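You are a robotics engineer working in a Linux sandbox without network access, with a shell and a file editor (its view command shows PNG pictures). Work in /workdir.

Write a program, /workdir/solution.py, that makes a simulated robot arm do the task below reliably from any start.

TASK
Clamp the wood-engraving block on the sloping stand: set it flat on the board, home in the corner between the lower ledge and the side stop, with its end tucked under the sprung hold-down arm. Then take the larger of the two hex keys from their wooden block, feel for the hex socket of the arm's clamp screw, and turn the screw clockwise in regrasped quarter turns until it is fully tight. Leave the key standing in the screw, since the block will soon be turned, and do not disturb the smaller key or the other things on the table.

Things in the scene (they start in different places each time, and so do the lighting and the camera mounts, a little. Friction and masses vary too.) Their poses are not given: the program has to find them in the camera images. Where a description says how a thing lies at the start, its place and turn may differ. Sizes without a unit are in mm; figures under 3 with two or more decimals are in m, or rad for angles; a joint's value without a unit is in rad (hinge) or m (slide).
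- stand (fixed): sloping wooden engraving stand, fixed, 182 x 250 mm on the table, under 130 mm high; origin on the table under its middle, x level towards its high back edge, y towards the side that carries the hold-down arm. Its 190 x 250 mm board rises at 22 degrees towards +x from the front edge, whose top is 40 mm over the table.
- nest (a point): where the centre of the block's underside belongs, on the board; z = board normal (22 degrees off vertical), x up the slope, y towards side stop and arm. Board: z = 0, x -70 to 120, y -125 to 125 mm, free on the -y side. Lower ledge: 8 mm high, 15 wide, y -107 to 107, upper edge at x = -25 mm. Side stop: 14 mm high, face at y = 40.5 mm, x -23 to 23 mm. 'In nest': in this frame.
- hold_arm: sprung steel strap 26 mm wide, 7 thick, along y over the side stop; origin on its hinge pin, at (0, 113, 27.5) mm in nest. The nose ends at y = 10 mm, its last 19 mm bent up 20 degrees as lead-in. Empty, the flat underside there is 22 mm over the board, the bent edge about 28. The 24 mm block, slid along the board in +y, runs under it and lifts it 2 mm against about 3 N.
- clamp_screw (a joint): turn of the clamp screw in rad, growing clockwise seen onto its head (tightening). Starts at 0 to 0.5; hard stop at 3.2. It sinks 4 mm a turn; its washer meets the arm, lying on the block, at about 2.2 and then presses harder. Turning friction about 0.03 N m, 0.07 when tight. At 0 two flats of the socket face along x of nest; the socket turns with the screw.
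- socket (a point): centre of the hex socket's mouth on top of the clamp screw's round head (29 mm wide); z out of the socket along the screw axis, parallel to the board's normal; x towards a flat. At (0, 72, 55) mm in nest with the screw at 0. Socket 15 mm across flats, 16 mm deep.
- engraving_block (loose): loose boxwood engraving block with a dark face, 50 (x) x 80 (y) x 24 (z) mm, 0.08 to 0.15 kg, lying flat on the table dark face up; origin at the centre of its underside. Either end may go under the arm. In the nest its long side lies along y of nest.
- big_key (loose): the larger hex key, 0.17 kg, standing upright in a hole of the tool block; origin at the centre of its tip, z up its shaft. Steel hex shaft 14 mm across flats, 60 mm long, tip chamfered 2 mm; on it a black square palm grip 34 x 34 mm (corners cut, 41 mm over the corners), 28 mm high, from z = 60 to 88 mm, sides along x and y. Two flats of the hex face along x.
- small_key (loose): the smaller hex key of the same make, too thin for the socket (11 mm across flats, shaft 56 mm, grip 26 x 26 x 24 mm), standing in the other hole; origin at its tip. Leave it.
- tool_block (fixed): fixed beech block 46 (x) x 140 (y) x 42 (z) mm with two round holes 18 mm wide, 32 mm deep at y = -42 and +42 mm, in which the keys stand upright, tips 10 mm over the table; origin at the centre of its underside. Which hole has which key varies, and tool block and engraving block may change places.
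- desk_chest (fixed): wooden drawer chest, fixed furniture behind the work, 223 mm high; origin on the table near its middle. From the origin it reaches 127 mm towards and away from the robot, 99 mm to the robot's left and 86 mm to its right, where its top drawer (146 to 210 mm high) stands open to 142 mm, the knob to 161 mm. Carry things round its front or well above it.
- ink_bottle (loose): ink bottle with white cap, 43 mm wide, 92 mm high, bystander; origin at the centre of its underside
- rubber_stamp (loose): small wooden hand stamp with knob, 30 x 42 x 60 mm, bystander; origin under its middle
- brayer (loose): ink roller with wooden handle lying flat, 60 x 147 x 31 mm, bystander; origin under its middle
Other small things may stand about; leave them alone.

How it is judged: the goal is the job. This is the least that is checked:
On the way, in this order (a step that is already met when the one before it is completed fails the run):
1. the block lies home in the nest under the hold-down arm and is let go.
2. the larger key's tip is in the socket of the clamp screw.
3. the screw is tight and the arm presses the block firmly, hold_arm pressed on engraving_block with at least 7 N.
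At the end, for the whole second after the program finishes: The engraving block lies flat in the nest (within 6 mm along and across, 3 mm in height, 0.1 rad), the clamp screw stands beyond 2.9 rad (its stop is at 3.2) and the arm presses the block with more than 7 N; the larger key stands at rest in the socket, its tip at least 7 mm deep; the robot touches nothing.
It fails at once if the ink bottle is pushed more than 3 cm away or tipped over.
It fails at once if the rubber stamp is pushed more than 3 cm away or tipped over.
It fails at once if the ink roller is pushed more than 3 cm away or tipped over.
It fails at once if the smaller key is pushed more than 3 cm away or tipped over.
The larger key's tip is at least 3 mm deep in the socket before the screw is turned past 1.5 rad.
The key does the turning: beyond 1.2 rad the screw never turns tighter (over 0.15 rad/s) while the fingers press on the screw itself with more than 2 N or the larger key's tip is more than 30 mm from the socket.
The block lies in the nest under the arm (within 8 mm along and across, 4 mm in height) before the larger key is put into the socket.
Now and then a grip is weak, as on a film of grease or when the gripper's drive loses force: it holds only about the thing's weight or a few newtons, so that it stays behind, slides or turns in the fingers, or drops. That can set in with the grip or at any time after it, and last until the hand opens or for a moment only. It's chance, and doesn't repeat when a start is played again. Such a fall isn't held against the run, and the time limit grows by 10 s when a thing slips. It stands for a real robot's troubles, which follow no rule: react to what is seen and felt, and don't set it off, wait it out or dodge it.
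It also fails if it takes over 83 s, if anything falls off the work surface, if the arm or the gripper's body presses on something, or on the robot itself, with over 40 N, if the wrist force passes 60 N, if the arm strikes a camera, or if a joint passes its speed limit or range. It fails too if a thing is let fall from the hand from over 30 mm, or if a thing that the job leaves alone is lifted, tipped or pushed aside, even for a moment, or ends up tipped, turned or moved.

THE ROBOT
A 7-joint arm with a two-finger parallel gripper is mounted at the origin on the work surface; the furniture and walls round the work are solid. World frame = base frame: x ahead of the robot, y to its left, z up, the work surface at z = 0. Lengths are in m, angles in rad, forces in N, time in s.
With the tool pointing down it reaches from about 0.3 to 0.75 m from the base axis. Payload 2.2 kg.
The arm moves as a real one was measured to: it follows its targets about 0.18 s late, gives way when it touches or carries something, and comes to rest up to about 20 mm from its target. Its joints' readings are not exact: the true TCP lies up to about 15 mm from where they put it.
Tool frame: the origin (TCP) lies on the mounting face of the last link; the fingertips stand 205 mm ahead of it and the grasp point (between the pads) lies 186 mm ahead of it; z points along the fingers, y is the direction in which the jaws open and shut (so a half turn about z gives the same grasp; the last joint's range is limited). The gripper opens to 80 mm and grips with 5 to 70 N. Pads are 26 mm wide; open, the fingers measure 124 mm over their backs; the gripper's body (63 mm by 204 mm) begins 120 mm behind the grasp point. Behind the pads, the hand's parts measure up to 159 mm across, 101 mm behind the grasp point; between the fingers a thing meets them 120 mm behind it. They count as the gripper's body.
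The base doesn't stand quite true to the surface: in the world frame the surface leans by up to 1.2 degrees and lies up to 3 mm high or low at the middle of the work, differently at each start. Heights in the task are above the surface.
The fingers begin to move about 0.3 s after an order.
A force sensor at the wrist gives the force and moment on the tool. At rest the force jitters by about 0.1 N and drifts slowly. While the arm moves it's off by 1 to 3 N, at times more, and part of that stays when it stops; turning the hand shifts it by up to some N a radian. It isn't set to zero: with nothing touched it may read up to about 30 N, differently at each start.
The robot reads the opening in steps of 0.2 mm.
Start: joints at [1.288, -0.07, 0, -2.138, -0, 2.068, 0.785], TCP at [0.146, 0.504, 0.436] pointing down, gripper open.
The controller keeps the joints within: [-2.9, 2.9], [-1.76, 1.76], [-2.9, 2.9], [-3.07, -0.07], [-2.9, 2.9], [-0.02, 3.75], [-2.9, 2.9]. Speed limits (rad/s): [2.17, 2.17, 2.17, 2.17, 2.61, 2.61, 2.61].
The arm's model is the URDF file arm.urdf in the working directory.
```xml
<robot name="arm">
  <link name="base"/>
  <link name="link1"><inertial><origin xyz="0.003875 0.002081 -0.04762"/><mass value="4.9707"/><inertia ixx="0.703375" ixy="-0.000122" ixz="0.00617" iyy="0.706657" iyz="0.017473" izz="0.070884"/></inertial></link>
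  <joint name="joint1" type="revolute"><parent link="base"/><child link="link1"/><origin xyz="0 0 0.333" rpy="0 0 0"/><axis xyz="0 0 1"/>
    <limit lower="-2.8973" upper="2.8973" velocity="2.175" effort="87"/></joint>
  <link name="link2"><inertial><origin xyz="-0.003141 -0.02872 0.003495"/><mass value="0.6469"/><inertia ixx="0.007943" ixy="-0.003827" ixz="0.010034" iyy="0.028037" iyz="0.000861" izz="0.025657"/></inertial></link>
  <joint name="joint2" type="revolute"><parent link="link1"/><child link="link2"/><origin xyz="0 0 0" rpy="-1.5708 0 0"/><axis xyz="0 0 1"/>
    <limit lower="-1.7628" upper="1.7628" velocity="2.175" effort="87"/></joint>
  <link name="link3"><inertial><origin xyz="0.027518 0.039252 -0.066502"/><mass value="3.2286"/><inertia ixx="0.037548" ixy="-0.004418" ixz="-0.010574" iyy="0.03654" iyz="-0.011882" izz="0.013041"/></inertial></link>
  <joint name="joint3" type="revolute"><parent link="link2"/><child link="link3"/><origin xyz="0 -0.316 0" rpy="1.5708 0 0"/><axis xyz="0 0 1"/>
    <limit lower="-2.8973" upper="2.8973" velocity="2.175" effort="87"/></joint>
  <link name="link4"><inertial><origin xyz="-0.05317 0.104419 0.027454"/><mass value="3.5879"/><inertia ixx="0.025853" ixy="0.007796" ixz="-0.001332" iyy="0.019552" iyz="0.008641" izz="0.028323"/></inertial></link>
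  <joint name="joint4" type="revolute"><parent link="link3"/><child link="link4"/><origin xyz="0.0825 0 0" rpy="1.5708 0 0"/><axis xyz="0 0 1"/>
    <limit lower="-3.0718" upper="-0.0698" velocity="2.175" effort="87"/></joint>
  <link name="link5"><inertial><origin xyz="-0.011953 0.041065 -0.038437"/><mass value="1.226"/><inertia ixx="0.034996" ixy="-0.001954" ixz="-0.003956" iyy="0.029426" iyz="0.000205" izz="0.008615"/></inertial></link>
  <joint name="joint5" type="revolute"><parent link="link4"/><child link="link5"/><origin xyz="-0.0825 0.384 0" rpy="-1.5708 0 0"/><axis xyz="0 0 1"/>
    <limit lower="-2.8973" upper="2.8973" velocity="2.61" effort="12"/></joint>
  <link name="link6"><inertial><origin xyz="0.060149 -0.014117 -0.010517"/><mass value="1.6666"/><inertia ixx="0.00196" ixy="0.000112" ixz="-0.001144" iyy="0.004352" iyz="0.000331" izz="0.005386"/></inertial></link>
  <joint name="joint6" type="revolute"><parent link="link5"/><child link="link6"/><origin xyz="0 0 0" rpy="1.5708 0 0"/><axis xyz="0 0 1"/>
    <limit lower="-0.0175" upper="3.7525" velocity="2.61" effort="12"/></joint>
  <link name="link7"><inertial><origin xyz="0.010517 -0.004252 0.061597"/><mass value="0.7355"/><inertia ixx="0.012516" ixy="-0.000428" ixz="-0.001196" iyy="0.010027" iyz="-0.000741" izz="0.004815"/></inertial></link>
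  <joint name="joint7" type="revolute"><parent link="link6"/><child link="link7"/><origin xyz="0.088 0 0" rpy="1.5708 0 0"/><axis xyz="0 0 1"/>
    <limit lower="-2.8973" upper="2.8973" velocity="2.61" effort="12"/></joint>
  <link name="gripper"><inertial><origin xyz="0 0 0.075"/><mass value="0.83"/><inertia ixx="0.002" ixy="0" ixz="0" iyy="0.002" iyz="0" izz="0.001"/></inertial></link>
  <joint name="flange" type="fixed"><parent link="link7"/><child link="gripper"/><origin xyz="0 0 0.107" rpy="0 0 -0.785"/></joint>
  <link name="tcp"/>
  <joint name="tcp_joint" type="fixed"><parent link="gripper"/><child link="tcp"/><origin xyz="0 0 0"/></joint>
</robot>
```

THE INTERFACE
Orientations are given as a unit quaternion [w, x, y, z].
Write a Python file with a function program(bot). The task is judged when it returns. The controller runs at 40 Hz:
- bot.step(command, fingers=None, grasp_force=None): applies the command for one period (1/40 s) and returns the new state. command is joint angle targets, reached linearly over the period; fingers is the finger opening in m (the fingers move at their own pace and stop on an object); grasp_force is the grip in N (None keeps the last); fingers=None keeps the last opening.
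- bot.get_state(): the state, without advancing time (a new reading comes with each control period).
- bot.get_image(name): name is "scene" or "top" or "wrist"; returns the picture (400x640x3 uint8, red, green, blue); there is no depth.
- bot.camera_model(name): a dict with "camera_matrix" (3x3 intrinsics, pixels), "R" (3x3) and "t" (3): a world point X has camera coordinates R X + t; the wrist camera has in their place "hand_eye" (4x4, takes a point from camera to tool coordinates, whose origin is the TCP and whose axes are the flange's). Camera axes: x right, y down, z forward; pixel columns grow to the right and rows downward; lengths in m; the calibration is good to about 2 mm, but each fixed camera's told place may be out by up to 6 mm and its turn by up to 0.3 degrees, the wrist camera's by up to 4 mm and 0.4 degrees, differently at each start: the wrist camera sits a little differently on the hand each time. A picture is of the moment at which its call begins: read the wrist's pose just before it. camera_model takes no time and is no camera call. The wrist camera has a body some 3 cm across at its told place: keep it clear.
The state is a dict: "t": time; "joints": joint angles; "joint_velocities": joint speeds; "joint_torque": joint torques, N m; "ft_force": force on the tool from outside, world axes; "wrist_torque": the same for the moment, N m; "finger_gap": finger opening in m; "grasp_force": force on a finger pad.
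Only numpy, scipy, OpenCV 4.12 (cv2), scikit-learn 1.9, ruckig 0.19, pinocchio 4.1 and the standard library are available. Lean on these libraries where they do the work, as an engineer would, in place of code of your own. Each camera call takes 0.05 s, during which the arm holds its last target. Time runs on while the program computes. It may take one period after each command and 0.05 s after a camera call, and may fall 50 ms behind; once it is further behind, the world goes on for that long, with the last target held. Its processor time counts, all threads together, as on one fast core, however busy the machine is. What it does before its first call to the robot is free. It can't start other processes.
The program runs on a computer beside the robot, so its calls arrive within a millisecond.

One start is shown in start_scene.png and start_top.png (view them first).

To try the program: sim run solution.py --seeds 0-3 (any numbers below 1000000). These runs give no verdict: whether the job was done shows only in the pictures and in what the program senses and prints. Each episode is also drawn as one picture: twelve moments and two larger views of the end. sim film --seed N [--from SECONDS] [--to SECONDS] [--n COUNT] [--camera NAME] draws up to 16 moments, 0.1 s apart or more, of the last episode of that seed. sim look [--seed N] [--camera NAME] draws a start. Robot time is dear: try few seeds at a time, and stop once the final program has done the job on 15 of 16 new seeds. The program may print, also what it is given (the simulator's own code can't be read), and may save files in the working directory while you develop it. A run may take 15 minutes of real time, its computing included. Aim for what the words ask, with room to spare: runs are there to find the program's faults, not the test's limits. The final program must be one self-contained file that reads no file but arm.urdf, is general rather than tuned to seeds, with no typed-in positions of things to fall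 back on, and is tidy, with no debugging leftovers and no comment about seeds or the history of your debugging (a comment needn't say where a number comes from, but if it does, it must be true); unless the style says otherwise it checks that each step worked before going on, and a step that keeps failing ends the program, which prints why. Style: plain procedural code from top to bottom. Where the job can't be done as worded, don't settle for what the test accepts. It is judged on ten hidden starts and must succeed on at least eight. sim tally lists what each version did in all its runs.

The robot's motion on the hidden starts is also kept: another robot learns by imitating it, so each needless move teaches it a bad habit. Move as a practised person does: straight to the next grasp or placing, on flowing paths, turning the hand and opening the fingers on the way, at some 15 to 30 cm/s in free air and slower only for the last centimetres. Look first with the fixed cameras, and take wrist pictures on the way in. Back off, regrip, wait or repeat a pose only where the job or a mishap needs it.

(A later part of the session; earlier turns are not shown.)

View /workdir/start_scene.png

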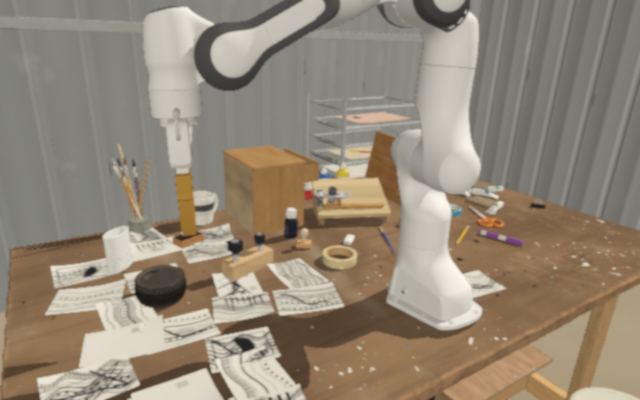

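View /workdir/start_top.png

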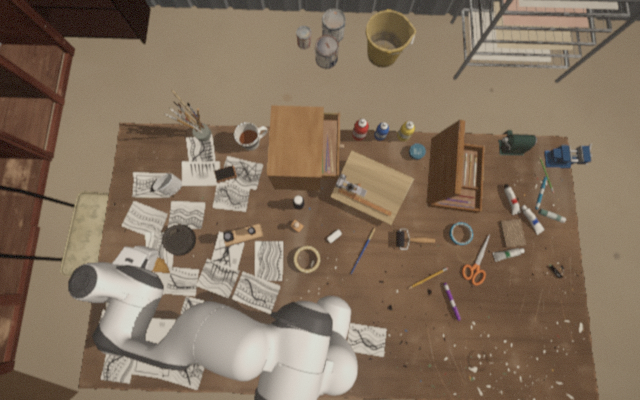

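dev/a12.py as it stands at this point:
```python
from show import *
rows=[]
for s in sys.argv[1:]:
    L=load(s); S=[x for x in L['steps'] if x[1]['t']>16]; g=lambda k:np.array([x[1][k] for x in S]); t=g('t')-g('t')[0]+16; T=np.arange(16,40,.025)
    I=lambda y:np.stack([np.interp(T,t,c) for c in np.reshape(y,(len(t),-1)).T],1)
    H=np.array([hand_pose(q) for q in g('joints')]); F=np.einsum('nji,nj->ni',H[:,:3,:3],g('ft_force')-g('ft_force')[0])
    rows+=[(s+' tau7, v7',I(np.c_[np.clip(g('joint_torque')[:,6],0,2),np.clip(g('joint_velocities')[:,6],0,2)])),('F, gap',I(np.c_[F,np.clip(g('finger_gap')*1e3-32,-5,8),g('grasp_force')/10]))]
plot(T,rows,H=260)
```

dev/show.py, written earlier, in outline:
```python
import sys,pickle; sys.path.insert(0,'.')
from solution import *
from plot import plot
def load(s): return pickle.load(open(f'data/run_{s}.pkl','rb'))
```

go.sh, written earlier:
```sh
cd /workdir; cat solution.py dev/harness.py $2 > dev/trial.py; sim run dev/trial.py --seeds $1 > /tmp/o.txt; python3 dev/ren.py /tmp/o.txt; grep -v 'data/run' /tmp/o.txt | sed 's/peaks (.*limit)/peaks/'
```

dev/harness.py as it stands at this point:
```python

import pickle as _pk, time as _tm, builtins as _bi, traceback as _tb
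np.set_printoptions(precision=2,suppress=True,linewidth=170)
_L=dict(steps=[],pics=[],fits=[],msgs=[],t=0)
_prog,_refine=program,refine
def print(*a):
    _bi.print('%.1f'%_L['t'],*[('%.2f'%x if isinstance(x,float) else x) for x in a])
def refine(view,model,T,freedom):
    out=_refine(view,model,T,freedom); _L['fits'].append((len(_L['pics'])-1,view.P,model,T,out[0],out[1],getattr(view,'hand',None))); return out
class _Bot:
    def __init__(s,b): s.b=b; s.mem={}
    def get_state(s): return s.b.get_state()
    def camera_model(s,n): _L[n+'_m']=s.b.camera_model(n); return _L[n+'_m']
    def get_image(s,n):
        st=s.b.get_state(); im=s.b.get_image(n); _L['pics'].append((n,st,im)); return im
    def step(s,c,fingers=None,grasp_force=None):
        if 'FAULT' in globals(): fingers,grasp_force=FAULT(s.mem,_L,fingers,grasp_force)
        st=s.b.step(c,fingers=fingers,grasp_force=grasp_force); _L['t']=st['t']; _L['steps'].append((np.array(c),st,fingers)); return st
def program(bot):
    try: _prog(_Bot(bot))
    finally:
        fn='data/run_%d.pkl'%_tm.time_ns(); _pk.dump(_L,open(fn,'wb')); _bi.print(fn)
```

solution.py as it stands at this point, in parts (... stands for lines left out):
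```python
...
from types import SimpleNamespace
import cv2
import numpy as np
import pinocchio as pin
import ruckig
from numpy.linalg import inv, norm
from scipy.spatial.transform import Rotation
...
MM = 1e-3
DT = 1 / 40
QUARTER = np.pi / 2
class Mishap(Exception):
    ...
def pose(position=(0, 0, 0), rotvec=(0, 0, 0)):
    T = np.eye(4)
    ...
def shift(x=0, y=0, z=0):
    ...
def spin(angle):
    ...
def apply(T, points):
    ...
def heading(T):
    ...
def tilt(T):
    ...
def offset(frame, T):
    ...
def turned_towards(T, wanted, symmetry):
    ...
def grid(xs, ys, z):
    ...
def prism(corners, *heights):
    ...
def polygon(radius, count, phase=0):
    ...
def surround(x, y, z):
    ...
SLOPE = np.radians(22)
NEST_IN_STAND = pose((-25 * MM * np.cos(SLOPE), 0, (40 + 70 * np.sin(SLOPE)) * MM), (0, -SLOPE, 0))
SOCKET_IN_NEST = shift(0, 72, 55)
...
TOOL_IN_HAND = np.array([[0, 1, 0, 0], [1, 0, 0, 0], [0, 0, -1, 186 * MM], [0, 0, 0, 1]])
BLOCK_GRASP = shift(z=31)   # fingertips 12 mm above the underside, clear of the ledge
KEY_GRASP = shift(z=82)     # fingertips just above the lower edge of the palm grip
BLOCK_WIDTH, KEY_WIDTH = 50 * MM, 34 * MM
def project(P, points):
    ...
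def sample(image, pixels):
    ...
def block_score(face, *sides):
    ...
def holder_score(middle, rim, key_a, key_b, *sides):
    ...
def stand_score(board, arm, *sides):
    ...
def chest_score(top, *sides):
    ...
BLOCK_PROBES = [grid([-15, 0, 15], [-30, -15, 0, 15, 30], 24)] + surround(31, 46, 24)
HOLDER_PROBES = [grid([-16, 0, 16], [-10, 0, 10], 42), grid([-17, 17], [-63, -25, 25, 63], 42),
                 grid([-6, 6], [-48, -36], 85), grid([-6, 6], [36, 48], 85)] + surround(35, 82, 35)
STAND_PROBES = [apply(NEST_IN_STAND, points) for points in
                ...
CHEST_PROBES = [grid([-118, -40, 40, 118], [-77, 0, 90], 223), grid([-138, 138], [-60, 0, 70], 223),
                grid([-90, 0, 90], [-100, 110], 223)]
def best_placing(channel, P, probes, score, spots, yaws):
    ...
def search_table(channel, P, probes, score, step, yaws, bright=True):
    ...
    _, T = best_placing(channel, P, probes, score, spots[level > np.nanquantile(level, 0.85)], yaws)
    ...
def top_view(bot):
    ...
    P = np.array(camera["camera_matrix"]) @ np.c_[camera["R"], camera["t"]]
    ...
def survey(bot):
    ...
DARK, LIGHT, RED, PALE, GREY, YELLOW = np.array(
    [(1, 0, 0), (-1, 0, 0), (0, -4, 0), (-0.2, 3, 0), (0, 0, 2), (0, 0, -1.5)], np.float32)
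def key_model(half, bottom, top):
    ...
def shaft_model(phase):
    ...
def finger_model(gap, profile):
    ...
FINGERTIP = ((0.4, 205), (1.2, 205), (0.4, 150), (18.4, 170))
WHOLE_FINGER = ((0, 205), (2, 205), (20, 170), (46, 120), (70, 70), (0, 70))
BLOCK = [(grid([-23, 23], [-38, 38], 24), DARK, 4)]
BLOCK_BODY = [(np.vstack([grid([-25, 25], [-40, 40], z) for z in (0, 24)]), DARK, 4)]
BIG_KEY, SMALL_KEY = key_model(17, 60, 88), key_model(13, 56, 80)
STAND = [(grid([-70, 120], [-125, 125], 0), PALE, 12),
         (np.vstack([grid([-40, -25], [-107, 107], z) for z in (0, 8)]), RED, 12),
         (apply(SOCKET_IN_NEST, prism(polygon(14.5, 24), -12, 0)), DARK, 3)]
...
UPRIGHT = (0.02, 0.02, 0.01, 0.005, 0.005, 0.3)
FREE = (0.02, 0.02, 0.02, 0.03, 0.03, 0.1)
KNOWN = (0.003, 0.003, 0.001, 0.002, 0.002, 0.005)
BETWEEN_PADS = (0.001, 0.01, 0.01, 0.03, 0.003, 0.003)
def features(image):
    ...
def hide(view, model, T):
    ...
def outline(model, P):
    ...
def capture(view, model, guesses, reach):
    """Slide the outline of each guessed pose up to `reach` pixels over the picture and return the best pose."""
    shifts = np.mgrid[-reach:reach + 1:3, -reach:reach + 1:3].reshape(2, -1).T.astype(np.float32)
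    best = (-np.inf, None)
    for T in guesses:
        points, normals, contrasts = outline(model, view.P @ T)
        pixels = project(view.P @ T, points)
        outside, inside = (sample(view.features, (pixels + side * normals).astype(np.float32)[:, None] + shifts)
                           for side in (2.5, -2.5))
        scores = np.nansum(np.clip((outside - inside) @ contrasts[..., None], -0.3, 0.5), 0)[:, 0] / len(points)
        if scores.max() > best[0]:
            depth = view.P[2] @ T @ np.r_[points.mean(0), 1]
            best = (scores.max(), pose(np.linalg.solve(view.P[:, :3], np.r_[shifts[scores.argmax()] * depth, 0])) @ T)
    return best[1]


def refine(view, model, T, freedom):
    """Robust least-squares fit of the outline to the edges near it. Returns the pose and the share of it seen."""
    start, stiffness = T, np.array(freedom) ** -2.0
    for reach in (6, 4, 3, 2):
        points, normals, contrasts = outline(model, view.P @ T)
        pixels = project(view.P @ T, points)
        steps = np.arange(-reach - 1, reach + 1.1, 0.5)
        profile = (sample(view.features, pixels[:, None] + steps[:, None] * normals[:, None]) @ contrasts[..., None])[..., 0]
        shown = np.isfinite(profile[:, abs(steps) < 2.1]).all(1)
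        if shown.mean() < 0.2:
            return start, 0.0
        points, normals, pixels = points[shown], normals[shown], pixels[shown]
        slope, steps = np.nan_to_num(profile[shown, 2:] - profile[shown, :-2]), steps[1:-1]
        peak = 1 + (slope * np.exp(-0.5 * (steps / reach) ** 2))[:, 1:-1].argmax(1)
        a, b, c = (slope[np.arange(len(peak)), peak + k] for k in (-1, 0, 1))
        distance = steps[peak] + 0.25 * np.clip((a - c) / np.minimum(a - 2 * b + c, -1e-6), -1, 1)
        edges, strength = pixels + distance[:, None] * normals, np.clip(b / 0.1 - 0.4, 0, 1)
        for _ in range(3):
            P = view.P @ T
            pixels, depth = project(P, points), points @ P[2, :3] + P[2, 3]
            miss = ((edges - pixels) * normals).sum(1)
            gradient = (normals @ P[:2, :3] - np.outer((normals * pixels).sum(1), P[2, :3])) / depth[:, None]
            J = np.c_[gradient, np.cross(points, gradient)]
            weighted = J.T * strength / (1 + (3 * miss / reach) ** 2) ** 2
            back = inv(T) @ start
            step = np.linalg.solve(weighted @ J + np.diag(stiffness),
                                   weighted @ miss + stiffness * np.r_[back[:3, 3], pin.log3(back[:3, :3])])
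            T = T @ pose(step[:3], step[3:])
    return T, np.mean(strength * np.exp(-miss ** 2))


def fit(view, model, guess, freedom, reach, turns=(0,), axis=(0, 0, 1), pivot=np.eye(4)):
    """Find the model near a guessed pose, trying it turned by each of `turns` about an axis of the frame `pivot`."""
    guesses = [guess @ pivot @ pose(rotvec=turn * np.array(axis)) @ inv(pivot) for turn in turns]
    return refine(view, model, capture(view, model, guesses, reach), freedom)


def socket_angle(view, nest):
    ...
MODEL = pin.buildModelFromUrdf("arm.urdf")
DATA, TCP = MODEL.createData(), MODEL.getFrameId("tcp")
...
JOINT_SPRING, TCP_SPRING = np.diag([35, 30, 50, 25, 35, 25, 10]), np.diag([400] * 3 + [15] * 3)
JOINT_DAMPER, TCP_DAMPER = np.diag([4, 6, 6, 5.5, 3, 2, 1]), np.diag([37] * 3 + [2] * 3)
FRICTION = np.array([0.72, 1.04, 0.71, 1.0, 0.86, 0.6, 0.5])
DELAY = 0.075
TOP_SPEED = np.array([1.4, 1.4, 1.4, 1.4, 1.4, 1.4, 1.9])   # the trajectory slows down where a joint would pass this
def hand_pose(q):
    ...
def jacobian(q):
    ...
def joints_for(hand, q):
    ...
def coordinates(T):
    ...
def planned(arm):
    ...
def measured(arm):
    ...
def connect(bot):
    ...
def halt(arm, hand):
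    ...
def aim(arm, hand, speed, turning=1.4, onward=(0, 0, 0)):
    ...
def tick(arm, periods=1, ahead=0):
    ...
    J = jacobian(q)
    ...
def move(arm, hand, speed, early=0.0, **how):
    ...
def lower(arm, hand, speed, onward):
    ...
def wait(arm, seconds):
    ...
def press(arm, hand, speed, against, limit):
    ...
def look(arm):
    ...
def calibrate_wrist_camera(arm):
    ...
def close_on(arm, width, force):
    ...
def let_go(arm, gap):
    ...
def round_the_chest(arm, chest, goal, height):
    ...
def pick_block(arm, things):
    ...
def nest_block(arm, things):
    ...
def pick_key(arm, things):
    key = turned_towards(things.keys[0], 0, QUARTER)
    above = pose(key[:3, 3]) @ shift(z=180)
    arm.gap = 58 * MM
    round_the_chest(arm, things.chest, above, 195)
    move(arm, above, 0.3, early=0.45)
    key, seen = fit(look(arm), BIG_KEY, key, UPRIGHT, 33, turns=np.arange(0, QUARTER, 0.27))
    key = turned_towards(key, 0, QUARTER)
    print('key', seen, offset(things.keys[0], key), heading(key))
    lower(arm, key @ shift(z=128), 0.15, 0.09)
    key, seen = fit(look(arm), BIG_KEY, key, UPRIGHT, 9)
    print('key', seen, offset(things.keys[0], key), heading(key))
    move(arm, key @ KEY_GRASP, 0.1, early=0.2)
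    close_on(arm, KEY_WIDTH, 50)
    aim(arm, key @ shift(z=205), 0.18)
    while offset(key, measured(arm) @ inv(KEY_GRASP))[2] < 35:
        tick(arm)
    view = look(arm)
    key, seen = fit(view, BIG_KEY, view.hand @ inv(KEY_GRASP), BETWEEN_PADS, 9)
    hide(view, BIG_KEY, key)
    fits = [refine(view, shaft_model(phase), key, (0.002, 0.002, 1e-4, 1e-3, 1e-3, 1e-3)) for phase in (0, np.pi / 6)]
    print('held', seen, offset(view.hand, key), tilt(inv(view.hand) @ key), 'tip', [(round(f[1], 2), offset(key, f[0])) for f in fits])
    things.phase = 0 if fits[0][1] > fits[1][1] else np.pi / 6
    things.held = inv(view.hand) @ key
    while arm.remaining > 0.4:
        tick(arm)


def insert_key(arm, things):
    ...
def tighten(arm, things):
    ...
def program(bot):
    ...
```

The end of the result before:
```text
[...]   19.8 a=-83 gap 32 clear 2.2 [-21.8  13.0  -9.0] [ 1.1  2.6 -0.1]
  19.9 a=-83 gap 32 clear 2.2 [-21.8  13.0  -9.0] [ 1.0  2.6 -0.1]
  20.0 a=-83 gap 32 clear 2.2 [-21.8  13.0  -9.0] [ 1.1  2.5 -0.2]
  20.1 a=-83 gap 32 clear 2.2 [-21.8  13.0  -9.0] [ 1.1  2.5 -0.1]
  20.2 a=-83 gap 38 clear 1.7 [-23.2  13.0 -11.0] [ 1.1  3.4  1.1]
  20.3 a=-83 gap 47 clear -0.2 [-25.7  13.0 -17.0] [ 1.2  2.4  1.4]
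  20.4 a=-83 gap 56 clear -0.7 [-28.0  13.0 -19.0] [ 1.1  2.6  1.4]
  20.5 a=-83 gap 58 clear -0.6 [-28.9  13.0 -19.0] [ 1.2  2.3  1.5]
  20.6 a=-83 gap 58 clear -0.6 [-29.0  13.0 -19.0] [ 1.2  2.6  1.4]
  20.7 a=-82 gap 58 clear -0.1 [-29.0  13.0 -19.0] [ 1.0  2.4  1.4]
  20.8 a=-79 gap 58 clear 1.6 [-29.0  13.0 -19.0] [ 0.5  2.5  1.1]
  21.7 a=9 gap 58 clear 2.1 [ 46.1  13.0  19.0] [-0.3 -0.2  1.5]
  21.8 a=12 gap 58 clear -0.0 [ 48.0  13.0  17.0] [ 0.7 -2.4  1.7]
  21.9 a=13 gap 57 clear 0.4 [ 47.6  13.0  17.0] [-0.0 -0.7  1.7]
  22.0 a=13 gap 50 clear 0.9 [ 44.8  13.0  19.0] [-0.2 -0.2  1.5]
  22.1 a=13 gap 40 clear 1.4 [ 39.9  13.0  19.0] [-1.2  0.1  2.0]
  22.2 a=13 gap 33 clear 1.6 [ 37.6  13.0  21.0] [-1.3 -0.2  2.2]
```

```bash
cd /workdir; python3 - <<'E'
s=open('solution.py').read()
def rep(a,b):
    global s
    assert s.count(a)==1,(s.count(a),a); s=s.replace(a,b)
def between(a,b,new):
    global s
    i=s.index(a); j=s.index(b,i) if b else len(s); s=s[:i]+new+s[j:]
rep('''def refine(view, model, T, freedom):''','''def refine(view, model, T, freedom, expected=None):''')
rep("start, stiffness = T, np.array","start, stiffness = T if expected is None else expected, np.array")
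rep("best = (scores.max(), pose(np.linalg.solve(view.P[:, :3], np.r_[shifts[scores.argmax()] * depth, 0])) @ T)\n    return best[1]","best = (scores.max(), pose(np.linalg.solve(view.P[:, :3], np.r_[shifts[scores.argmax()] * depth, 0])) @ T, T)\n    return best[1:]")
rep("    return refine(view, model, capture(view, model, guesses, reach), freedom)\n",'''    found, guess = capture(view, model, guesses, reach)
    return refine(view, model, found, freedom, guess)


def fit_key(view, guess, freedom, reach):
    """Find the larger key by its round cap, then the turn of its square grip."""
    key, _ = fit(view, BIG_KEY[1:], guess, freedom, reach)
    key, _ = capture(view, BIG_KEY, [key @ spin(turn) for turn in np.arange(-4, 4) * QUARTER / 8], 0)
    return refine(view, BIG_KEY, key, freedom, guess @ spin(heading(inv(guess) @ key)))
''')
rep("fit(look(arm), BIG_KEY, key, UPRIGHT, 33, turns=np.arange(0, QUARTER, 0.27))","fit_key(look(arm), key, UPRIGHT, 33)")
rep("fit(look(arm), BIG_KEY, key, UPRIGHT, 9)","fit_key(look(arm), key, UPRIGHT, 12)")
open('solution.py','w').write(s)
s=open('dev/harness.py').read()
s=s.replace("def refine(view,model,T,freedom):\n    out=_refine(view,model,T,freedom)","def refine(view,model,T,freedom,expected=None):\n    out=_refine(view,model,T,freedom,expected)")
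open('dev/harness.py','w').write(s)
E
cat > dev/x1.py <<'E'
def insert_key(arm, things):
    held, nest = things.held, things.nest
    turn = inv(nest) @ turned_towards(nest @ spin(things.hexagon + np.pi / 6 - things.phase), -0.5, np.pi / 3) @ spin(0.52)
    above = nest @ SOCKET_IN_NEST @ shift(z=45) @ turn @ inv(held)
    round_the_chest(arm, things.chest, above, 225)
    move(arm, above, 0.2, early=0.3)
    for height, speed, onward in ((17, 0.1, 0.04), (4, 0.04, 0.0)):
        view = look(arm)
        key, seen2 = fit(view, BIG_KEY, view.hand @ held, BETWEEN_PADS, 9)
        held = inv(view.hand) @ key
        hide(view, BIG_KEY + shaft_model(0), key)
        nest, seen = fit(view, STAND, nest, KNOWN, 9)
        print('nest', seen, offset(things.nest, nest), 'held', seen2, offset(view.hand, key), tilt(held))
        lower(arm, nest @ SOCKET_IN_NEST @ shift(z=height) @ turn @ inv(held), speed, onward)
    socket = nest @ SOCKET_IN_NEST
    wait(arm,.3); look(arm)
    arm.zero = arm.force
    arm.stiff = False
    for peck in range(5):
        press(arm, socket @ shift(z=-30) @ turn @ inv(held), 0.01, nest[:3, 2], 6); wait(arm,.2)
        print('misalign',.52-.13*peck,'tip', offset(socket, measured(arm) @ held),arm.force-arm.zero); look(arm)
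        if peck<4:
            move(arm, planned(arm) @ spin(-0.13), 0.02); turn = turn @ spin(-0.13)
    things.nest = nest; things.held=held
def tighten(arm,things):
    start=measured(arm); halt(arm,start); socket=things.nest@SOCKET_IN_NEST; peak=0
    for stroke in range(3):
        aim(arm,start@spin(-QUARTER),.05,turning=.5); n=0; cam=False
        while arm.remaining>0 and not cam:
            tick(arm); n+=1
            if n>14 and arm.remaining>.3:
                x=arm.state['joint_torque'][6]; peak=max(peak,x); cam=peak>.72 and x<peak-.08
        print('stroke',stroke,cam,peak,heading(inv(start)@measured(arm)))
        if cam: break
        let_go(arm,58*MM); view=look(arm)
        key,seen=fit_key(view,socket@shift(z=-16)@pose(rotvec=(0,-.1,0))@spin(heading(inv(socket)@view.hand)),(.002,.002,.004,.1,.1,.3),18)
        print('standing',seen,offset(socket,key),pin.log3((inv(socket)@key@spin(-heading(inv(socket)@key)))[:3,:3]),heading(inv(view.hand)@key))
        move(arm,start,.05,early=.3,turning=1.8); close_on(arm,KEY_WIDTH,50)
    halt(arm,measured(arm)); move(arm,planned(arm)@spin(.3),.05); arm.stiff=True
    move(arm,planned(arm)@shift(z=30),.03)
    move(arm,things.nest@shift(0,-10,160),.1); move(arm,things.nest@shift(0,-10,125),.1)
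    view=look(arm); nest,seen=fit(view,STAND,things.nest,KNOWN,9); print('final screw',seen,-socket_angle(view,nest))
E
bash dev/go.sh 3 dev/x1.py; python3 dev/show.py 3 15 50; python3 dev/a12.py 3
```

View /workdir/pics/p.png

View /workdir/pics/t.png

```text
seed 3: ran (5.08 s, 0.13 s of it while the program computed)
  peaks: {'wrist_N': 2.08, 'joint_speed': 0.48}
  printed:
    1.9 block 0.95 [ 9.16 -6.88  8.69]
    2.6 block 0.78 [ 6.97 -5.25  9.67]
    3.8 Stopped: it slipped out of the fingers
seed 3 drawn, picture: /workdir/pics/film_49_3.png
1 run
Traceback (most recent call last):
  File "/workdir/dev/show.py", line 24, in <module>
    plot(t,[('pos mm',(C[:,:3]-C[0,:3])*1e3),('speed',norm(np.gradient(C[:,:3],t,axis=0),axis=1)),('euler',C[:,3:]),('F hand',loc(g('ft_force'))),('Mz',loc(g('wrist_torque'))[:,2]),('gap/grip',np.c_[g('finger_gap')*1e3,g('grasp_force')]),('v',g('joint_velocities'))],H=200)
                       ~^^^^^^
IndexError: too many indices for array: array is 1-dimensional, but 2 were indexed
Traceback (most recent call last):
  File "/workdir/dev/a12.py", line 4, in <module>
    L=load(s); S=[x for x in L['steps'] if x[1]['t']>16]; g=lambda k:np.array([x[1][k] for x in S]); t=g('t')-g('t')[0]+16; T=np.arange(16,40,.025)
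                                                                                                              ~~~~~~^^^
IndexError: index 0 is out of bounds for axis 0 with size 0
```

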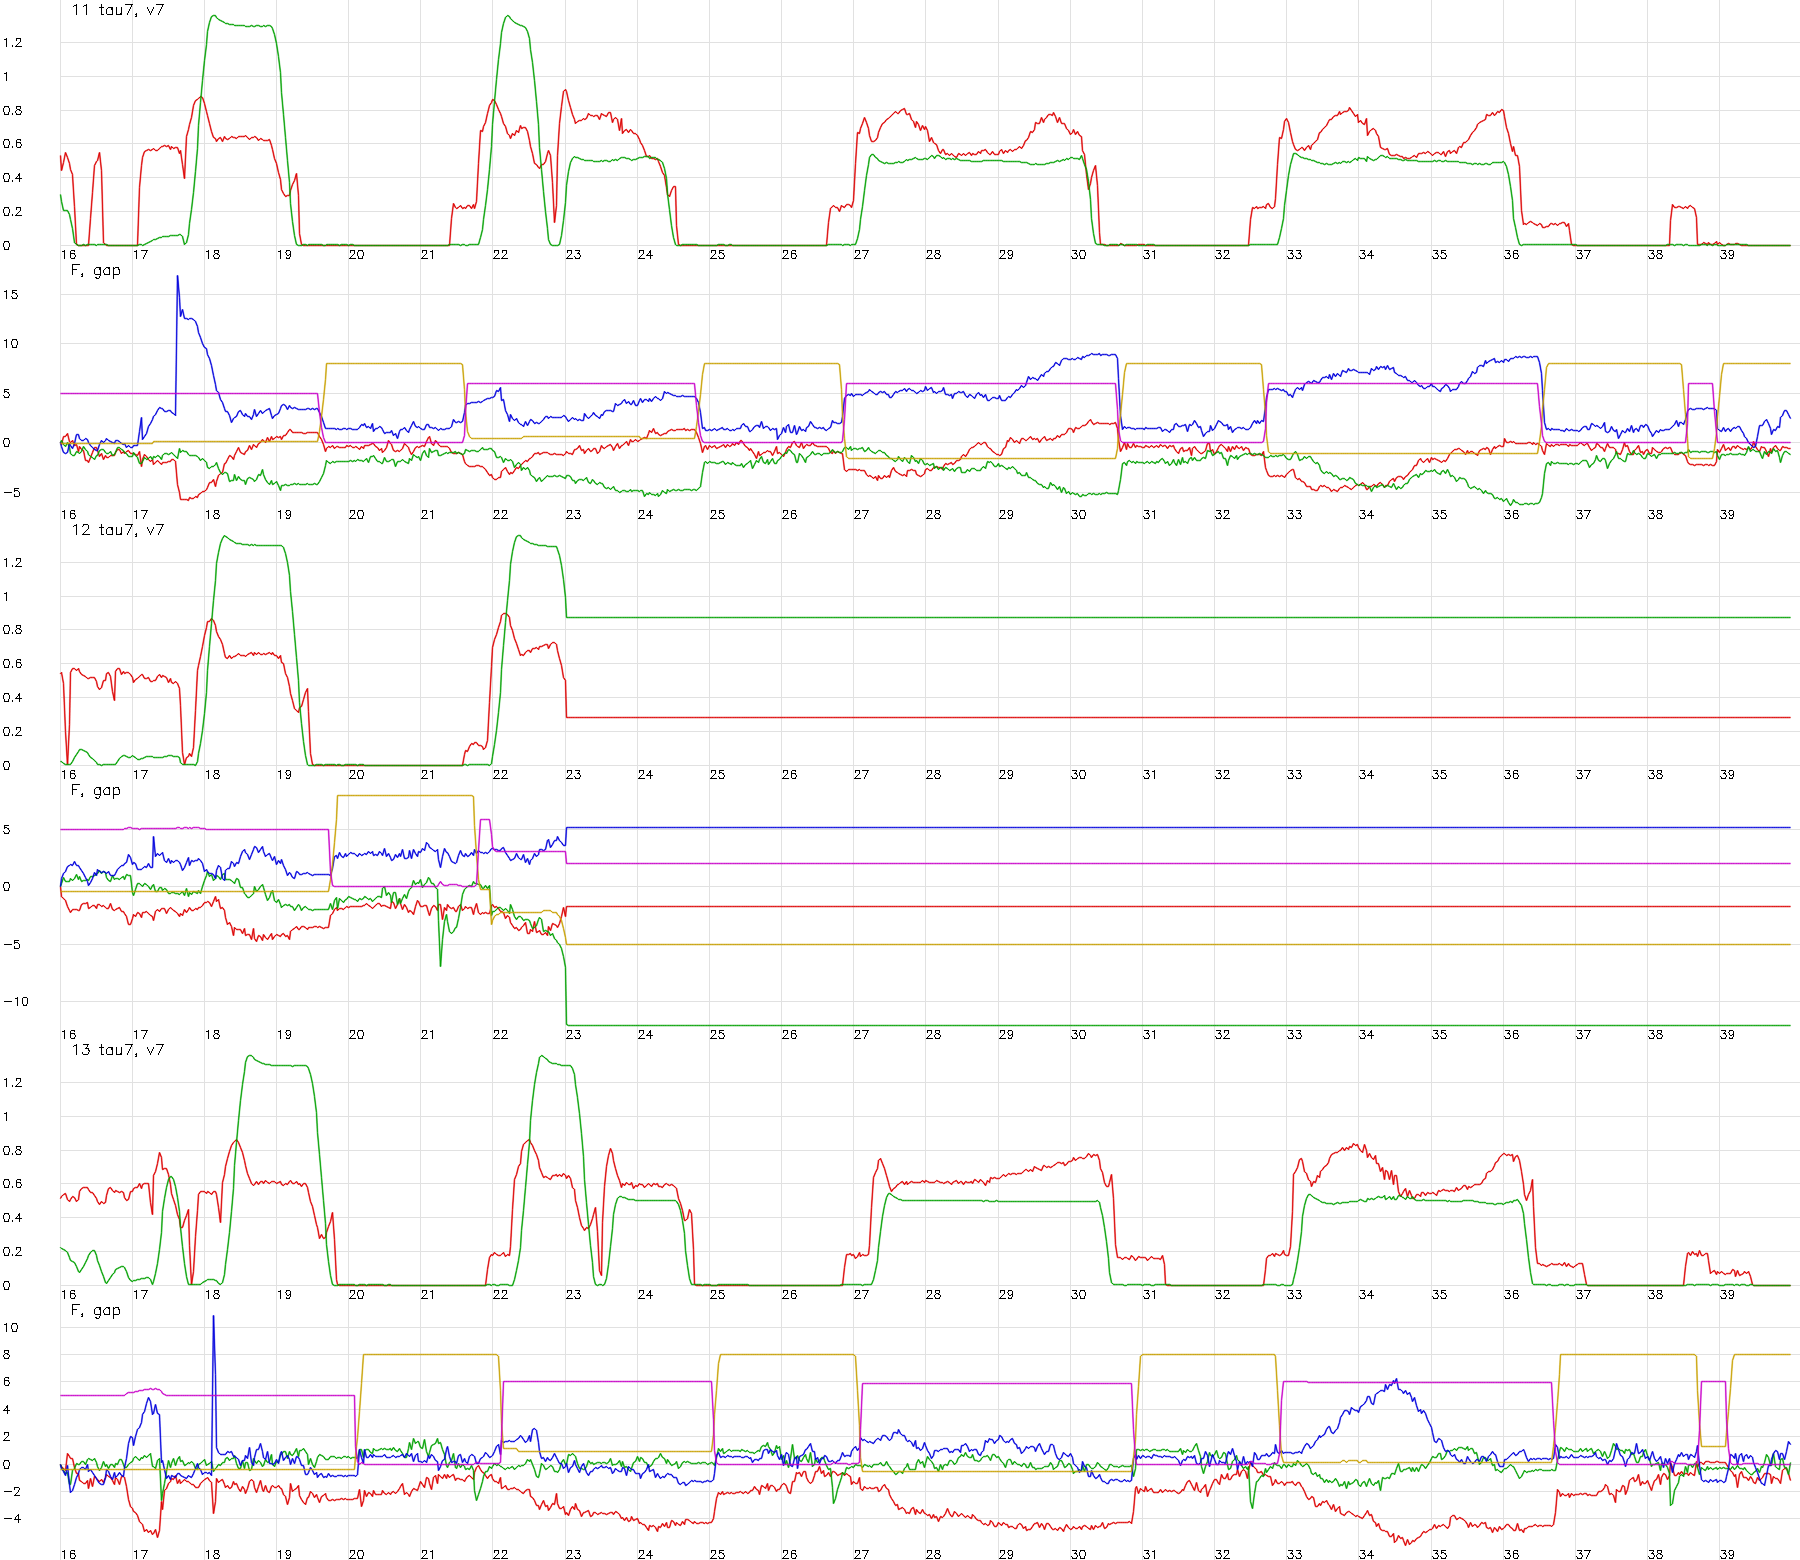

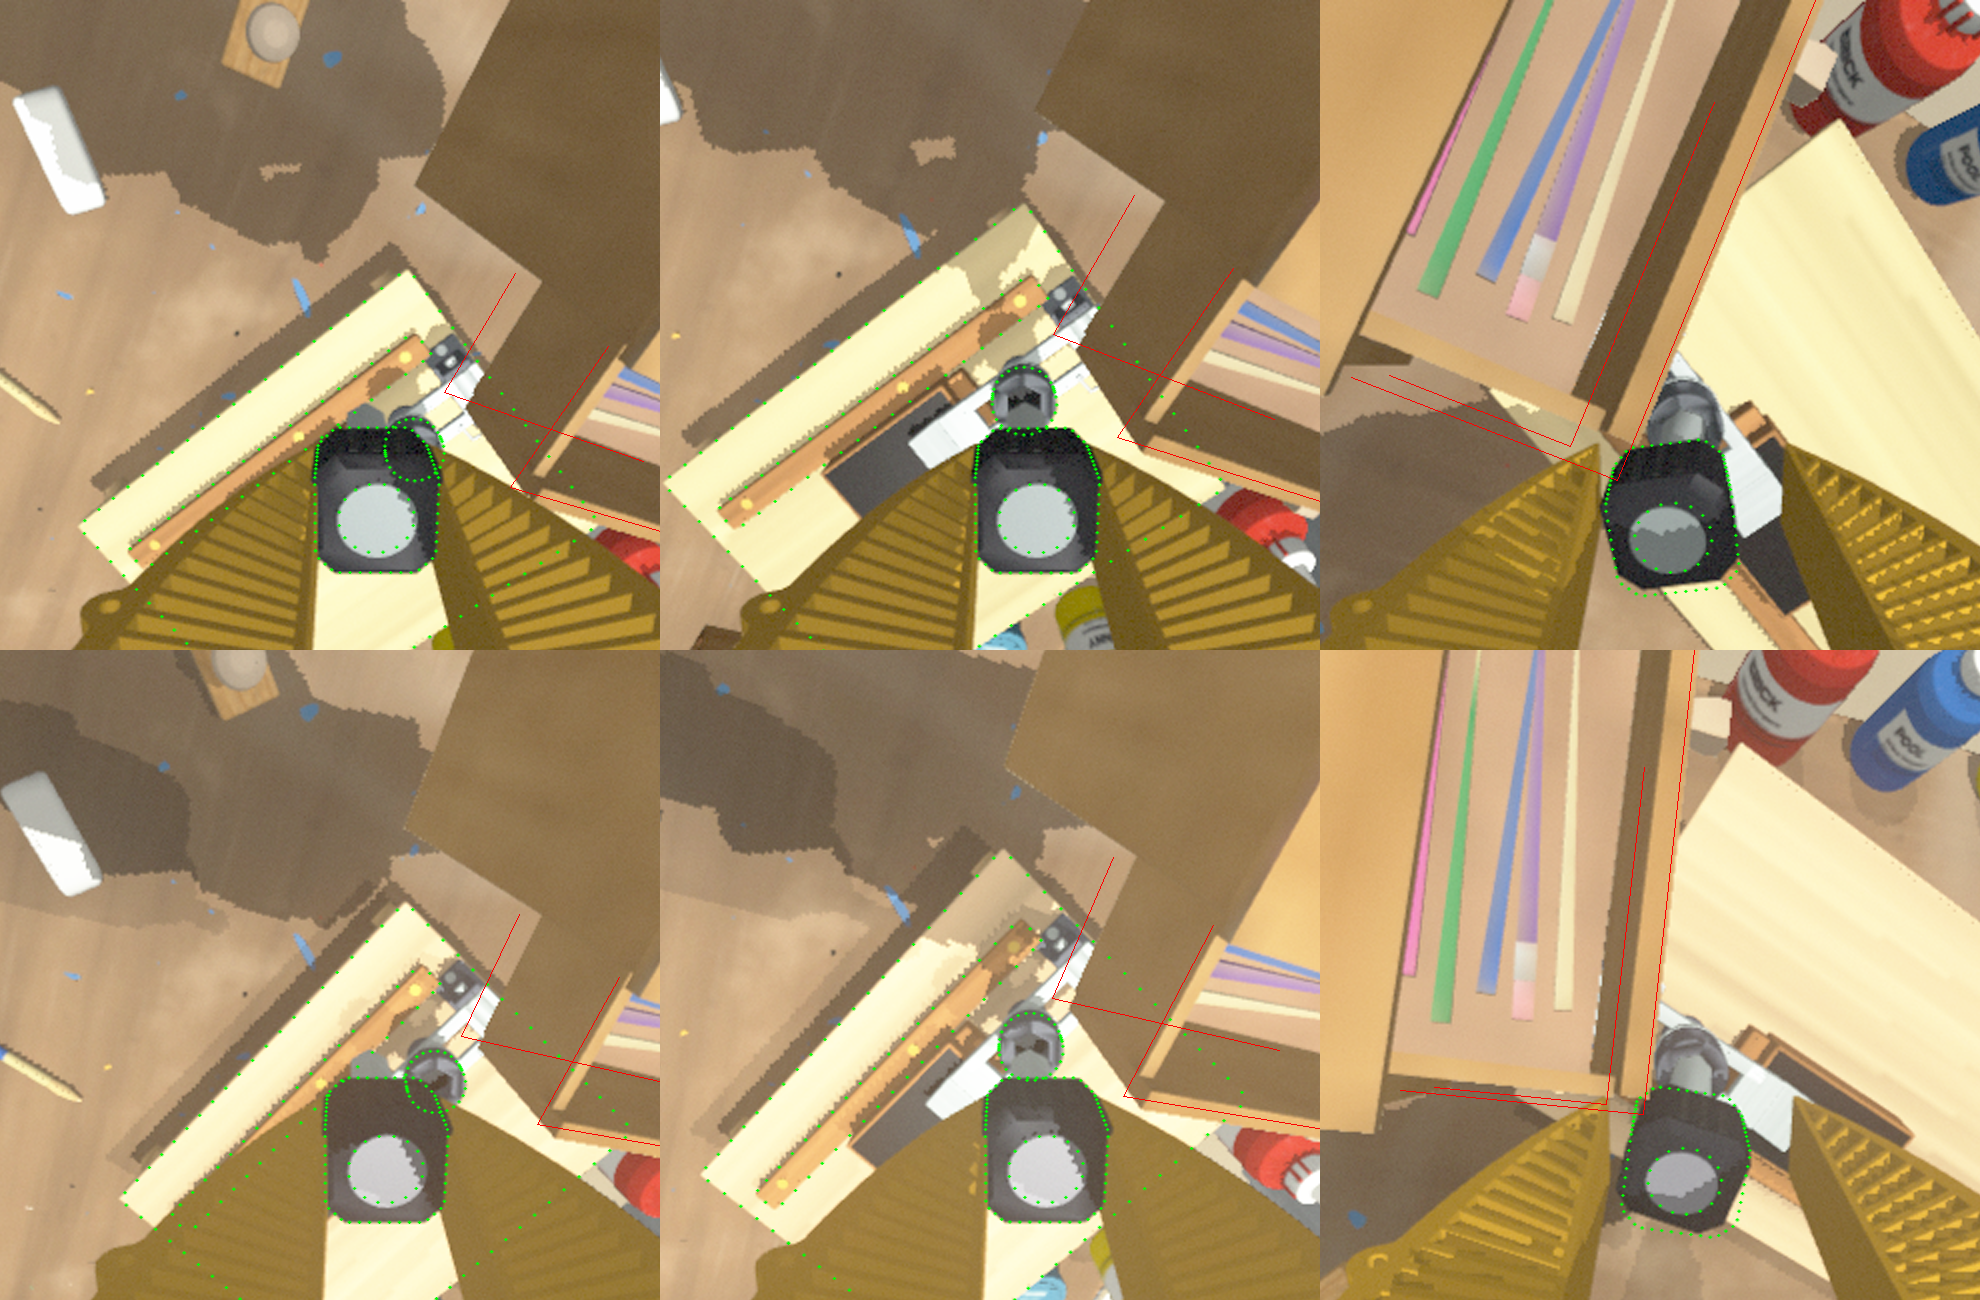

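```bash
cd /workdir; python3 - <<'E'
import sys; sys.path.insert(0,'dev')
from show import *
L=load(3)
for c,s,f in L['steps'][-30::2]: print('%.2f z %.1f gap %.1f grip %.1f'%(s['t'],hand_pose(s['joints'])[2,3]*1e3,s['finger_gap']*1e3,s['grasp_force']),s['ft_force'].round(1))
E
bash dev/go.sh 3 dev/x1.py; python3 dev/show.py 3 15 50; python3 dev/a12.py 3
```

```text
3.06 z 40.9 gap 70.0 grip 0.0 [ 4.5 -0.2 -0.9]
3.11 z 39.7 gap 70.0 grip 0.0 [ 4.6  0.3 -0.7]
3.16 z 39.5 gap 70.0 grip 0.0 [4.8 0.2 0.4]
3.21 z 39.6 gap 69.3 grip 0.0 [ 4.6 -0.   0.2]
3.26 z 39.6 gap 65.9 grip 0.0 [4.9 0.2 0.5]
3.31 z 39.6 gap 61.5 grip 0.0 [4.7 0.  0.2]
3.36 z 39.6 gap 56.8 grip 0.0 [4.8 0.  0.4]
3.41 z 39.6 gap 51.9 grip 0.2 [ 4.7 -0.   0.1]
3.46 z 39.6 gap 47.5 grip 30.0 [ 5.3  0.6 -0.7]
3.51 z 39.6 gap 47.5 grip 30.0 [ 4.7  0.1 -0.5]
3.56 z 39.6 gap 47.5 grip 30.0 [ 4.7  0.  -0.3]
3.61 z 39.7 gap 46.5 grip 30.7 [ 4.9  0.2 -0.4]
3.66 z 40.2 gap 47.7 grip 11.8 [ 4.7 -0.1 -1.2]
3.71 z 42.2 gap 47.5 grip 10.5 [ 4.7  0.2 -1.8]
3.76 z 46.2 gap 46.0 grip 10.3 [ 4.9  0.3 -1.8]
seed 3: ran (38.65 s, 0.1 s of it while the program computed)
  peaks: {'wrist_N': 10.1, 'joint_speed': 0.72}
  printed:
    1.9 block 0.93 [ 9.19 -6.71  9.86]
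    2.5 block 0.74 [ 6.87 -4.98 11.37]
    6.7 held 0.95 [ -0.32   0.53 -34.22] 0.03
    6.7 nest 0.74 [ 3.01 -1.23  0.84]
    7.3 nest 0.76 [ 1.49 -0.44  0.24]
    7.9 True
    7.9 touch [  1.61 -36.     1.01]
    9.6 False
    9.6 home [0.91 2.07 1.73]
    10.6 final 0.68 0.85 [0.16 0.05 0.17] 0.00 screw 0.5086864
    12.5 key 0.88 [ 7.38 -0.25 -4.94] 0.13
    13.1 key 0.73 [ 8.28 -0.16 -3.87] 0.14
    14.7 held 0.82 [  0.19  -1.27 -87.  ] 0.01 tip [(np.float64(0.67), array([ 1.06,  1.01, -0.  ])), (np.float64(0.93), array([0.76, 1.  , 0.  ]))]
    16.6 nest 0.73 [ 3.08 -2.56  0.83] held 0.78 [  0.39  -1.33 -87.07] 0.00
    17.1 nest 0.73 [ 2.23 -1.64  1.01] held 0.69 [ -0.05  -0.28 -79.86] 0.02
    19.9 misalign 0.52 tip [-0.89 -1.35 -6.98] [-0.8  -2.26  1.57]
    21.2 misalign 0.39 tip [ -1.14  -1.85 -11.2 ] [-2.64  1.14  3.87]
    22.7 misalign 0.26 tip [ -1.43  -1.25 -19.11] [-5.05  1.93  6.77]
    23.5 misalign 0.13 tip [ -1.44  -1.06 -19.1 ] [-4.68  2.36  6.55]
    24.4 misalign 0.00 tip [ -1.49  -0.68 -19.11] [-6.26  2.83  7.23]
    27.9 stroke 0 False 0.61 -1.56
    28.6 standing 0.63 [ -0.78   1.59 -17.86] [-0.02 -0.11 -0.  ] 0.22
    33.2 stroke 1 True 0.74 -1.36
    37.4 final screw 0.73 -0.27254087
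seed 3 drawn, picture: /workdir/pics/film_50_3.png
1 run
```

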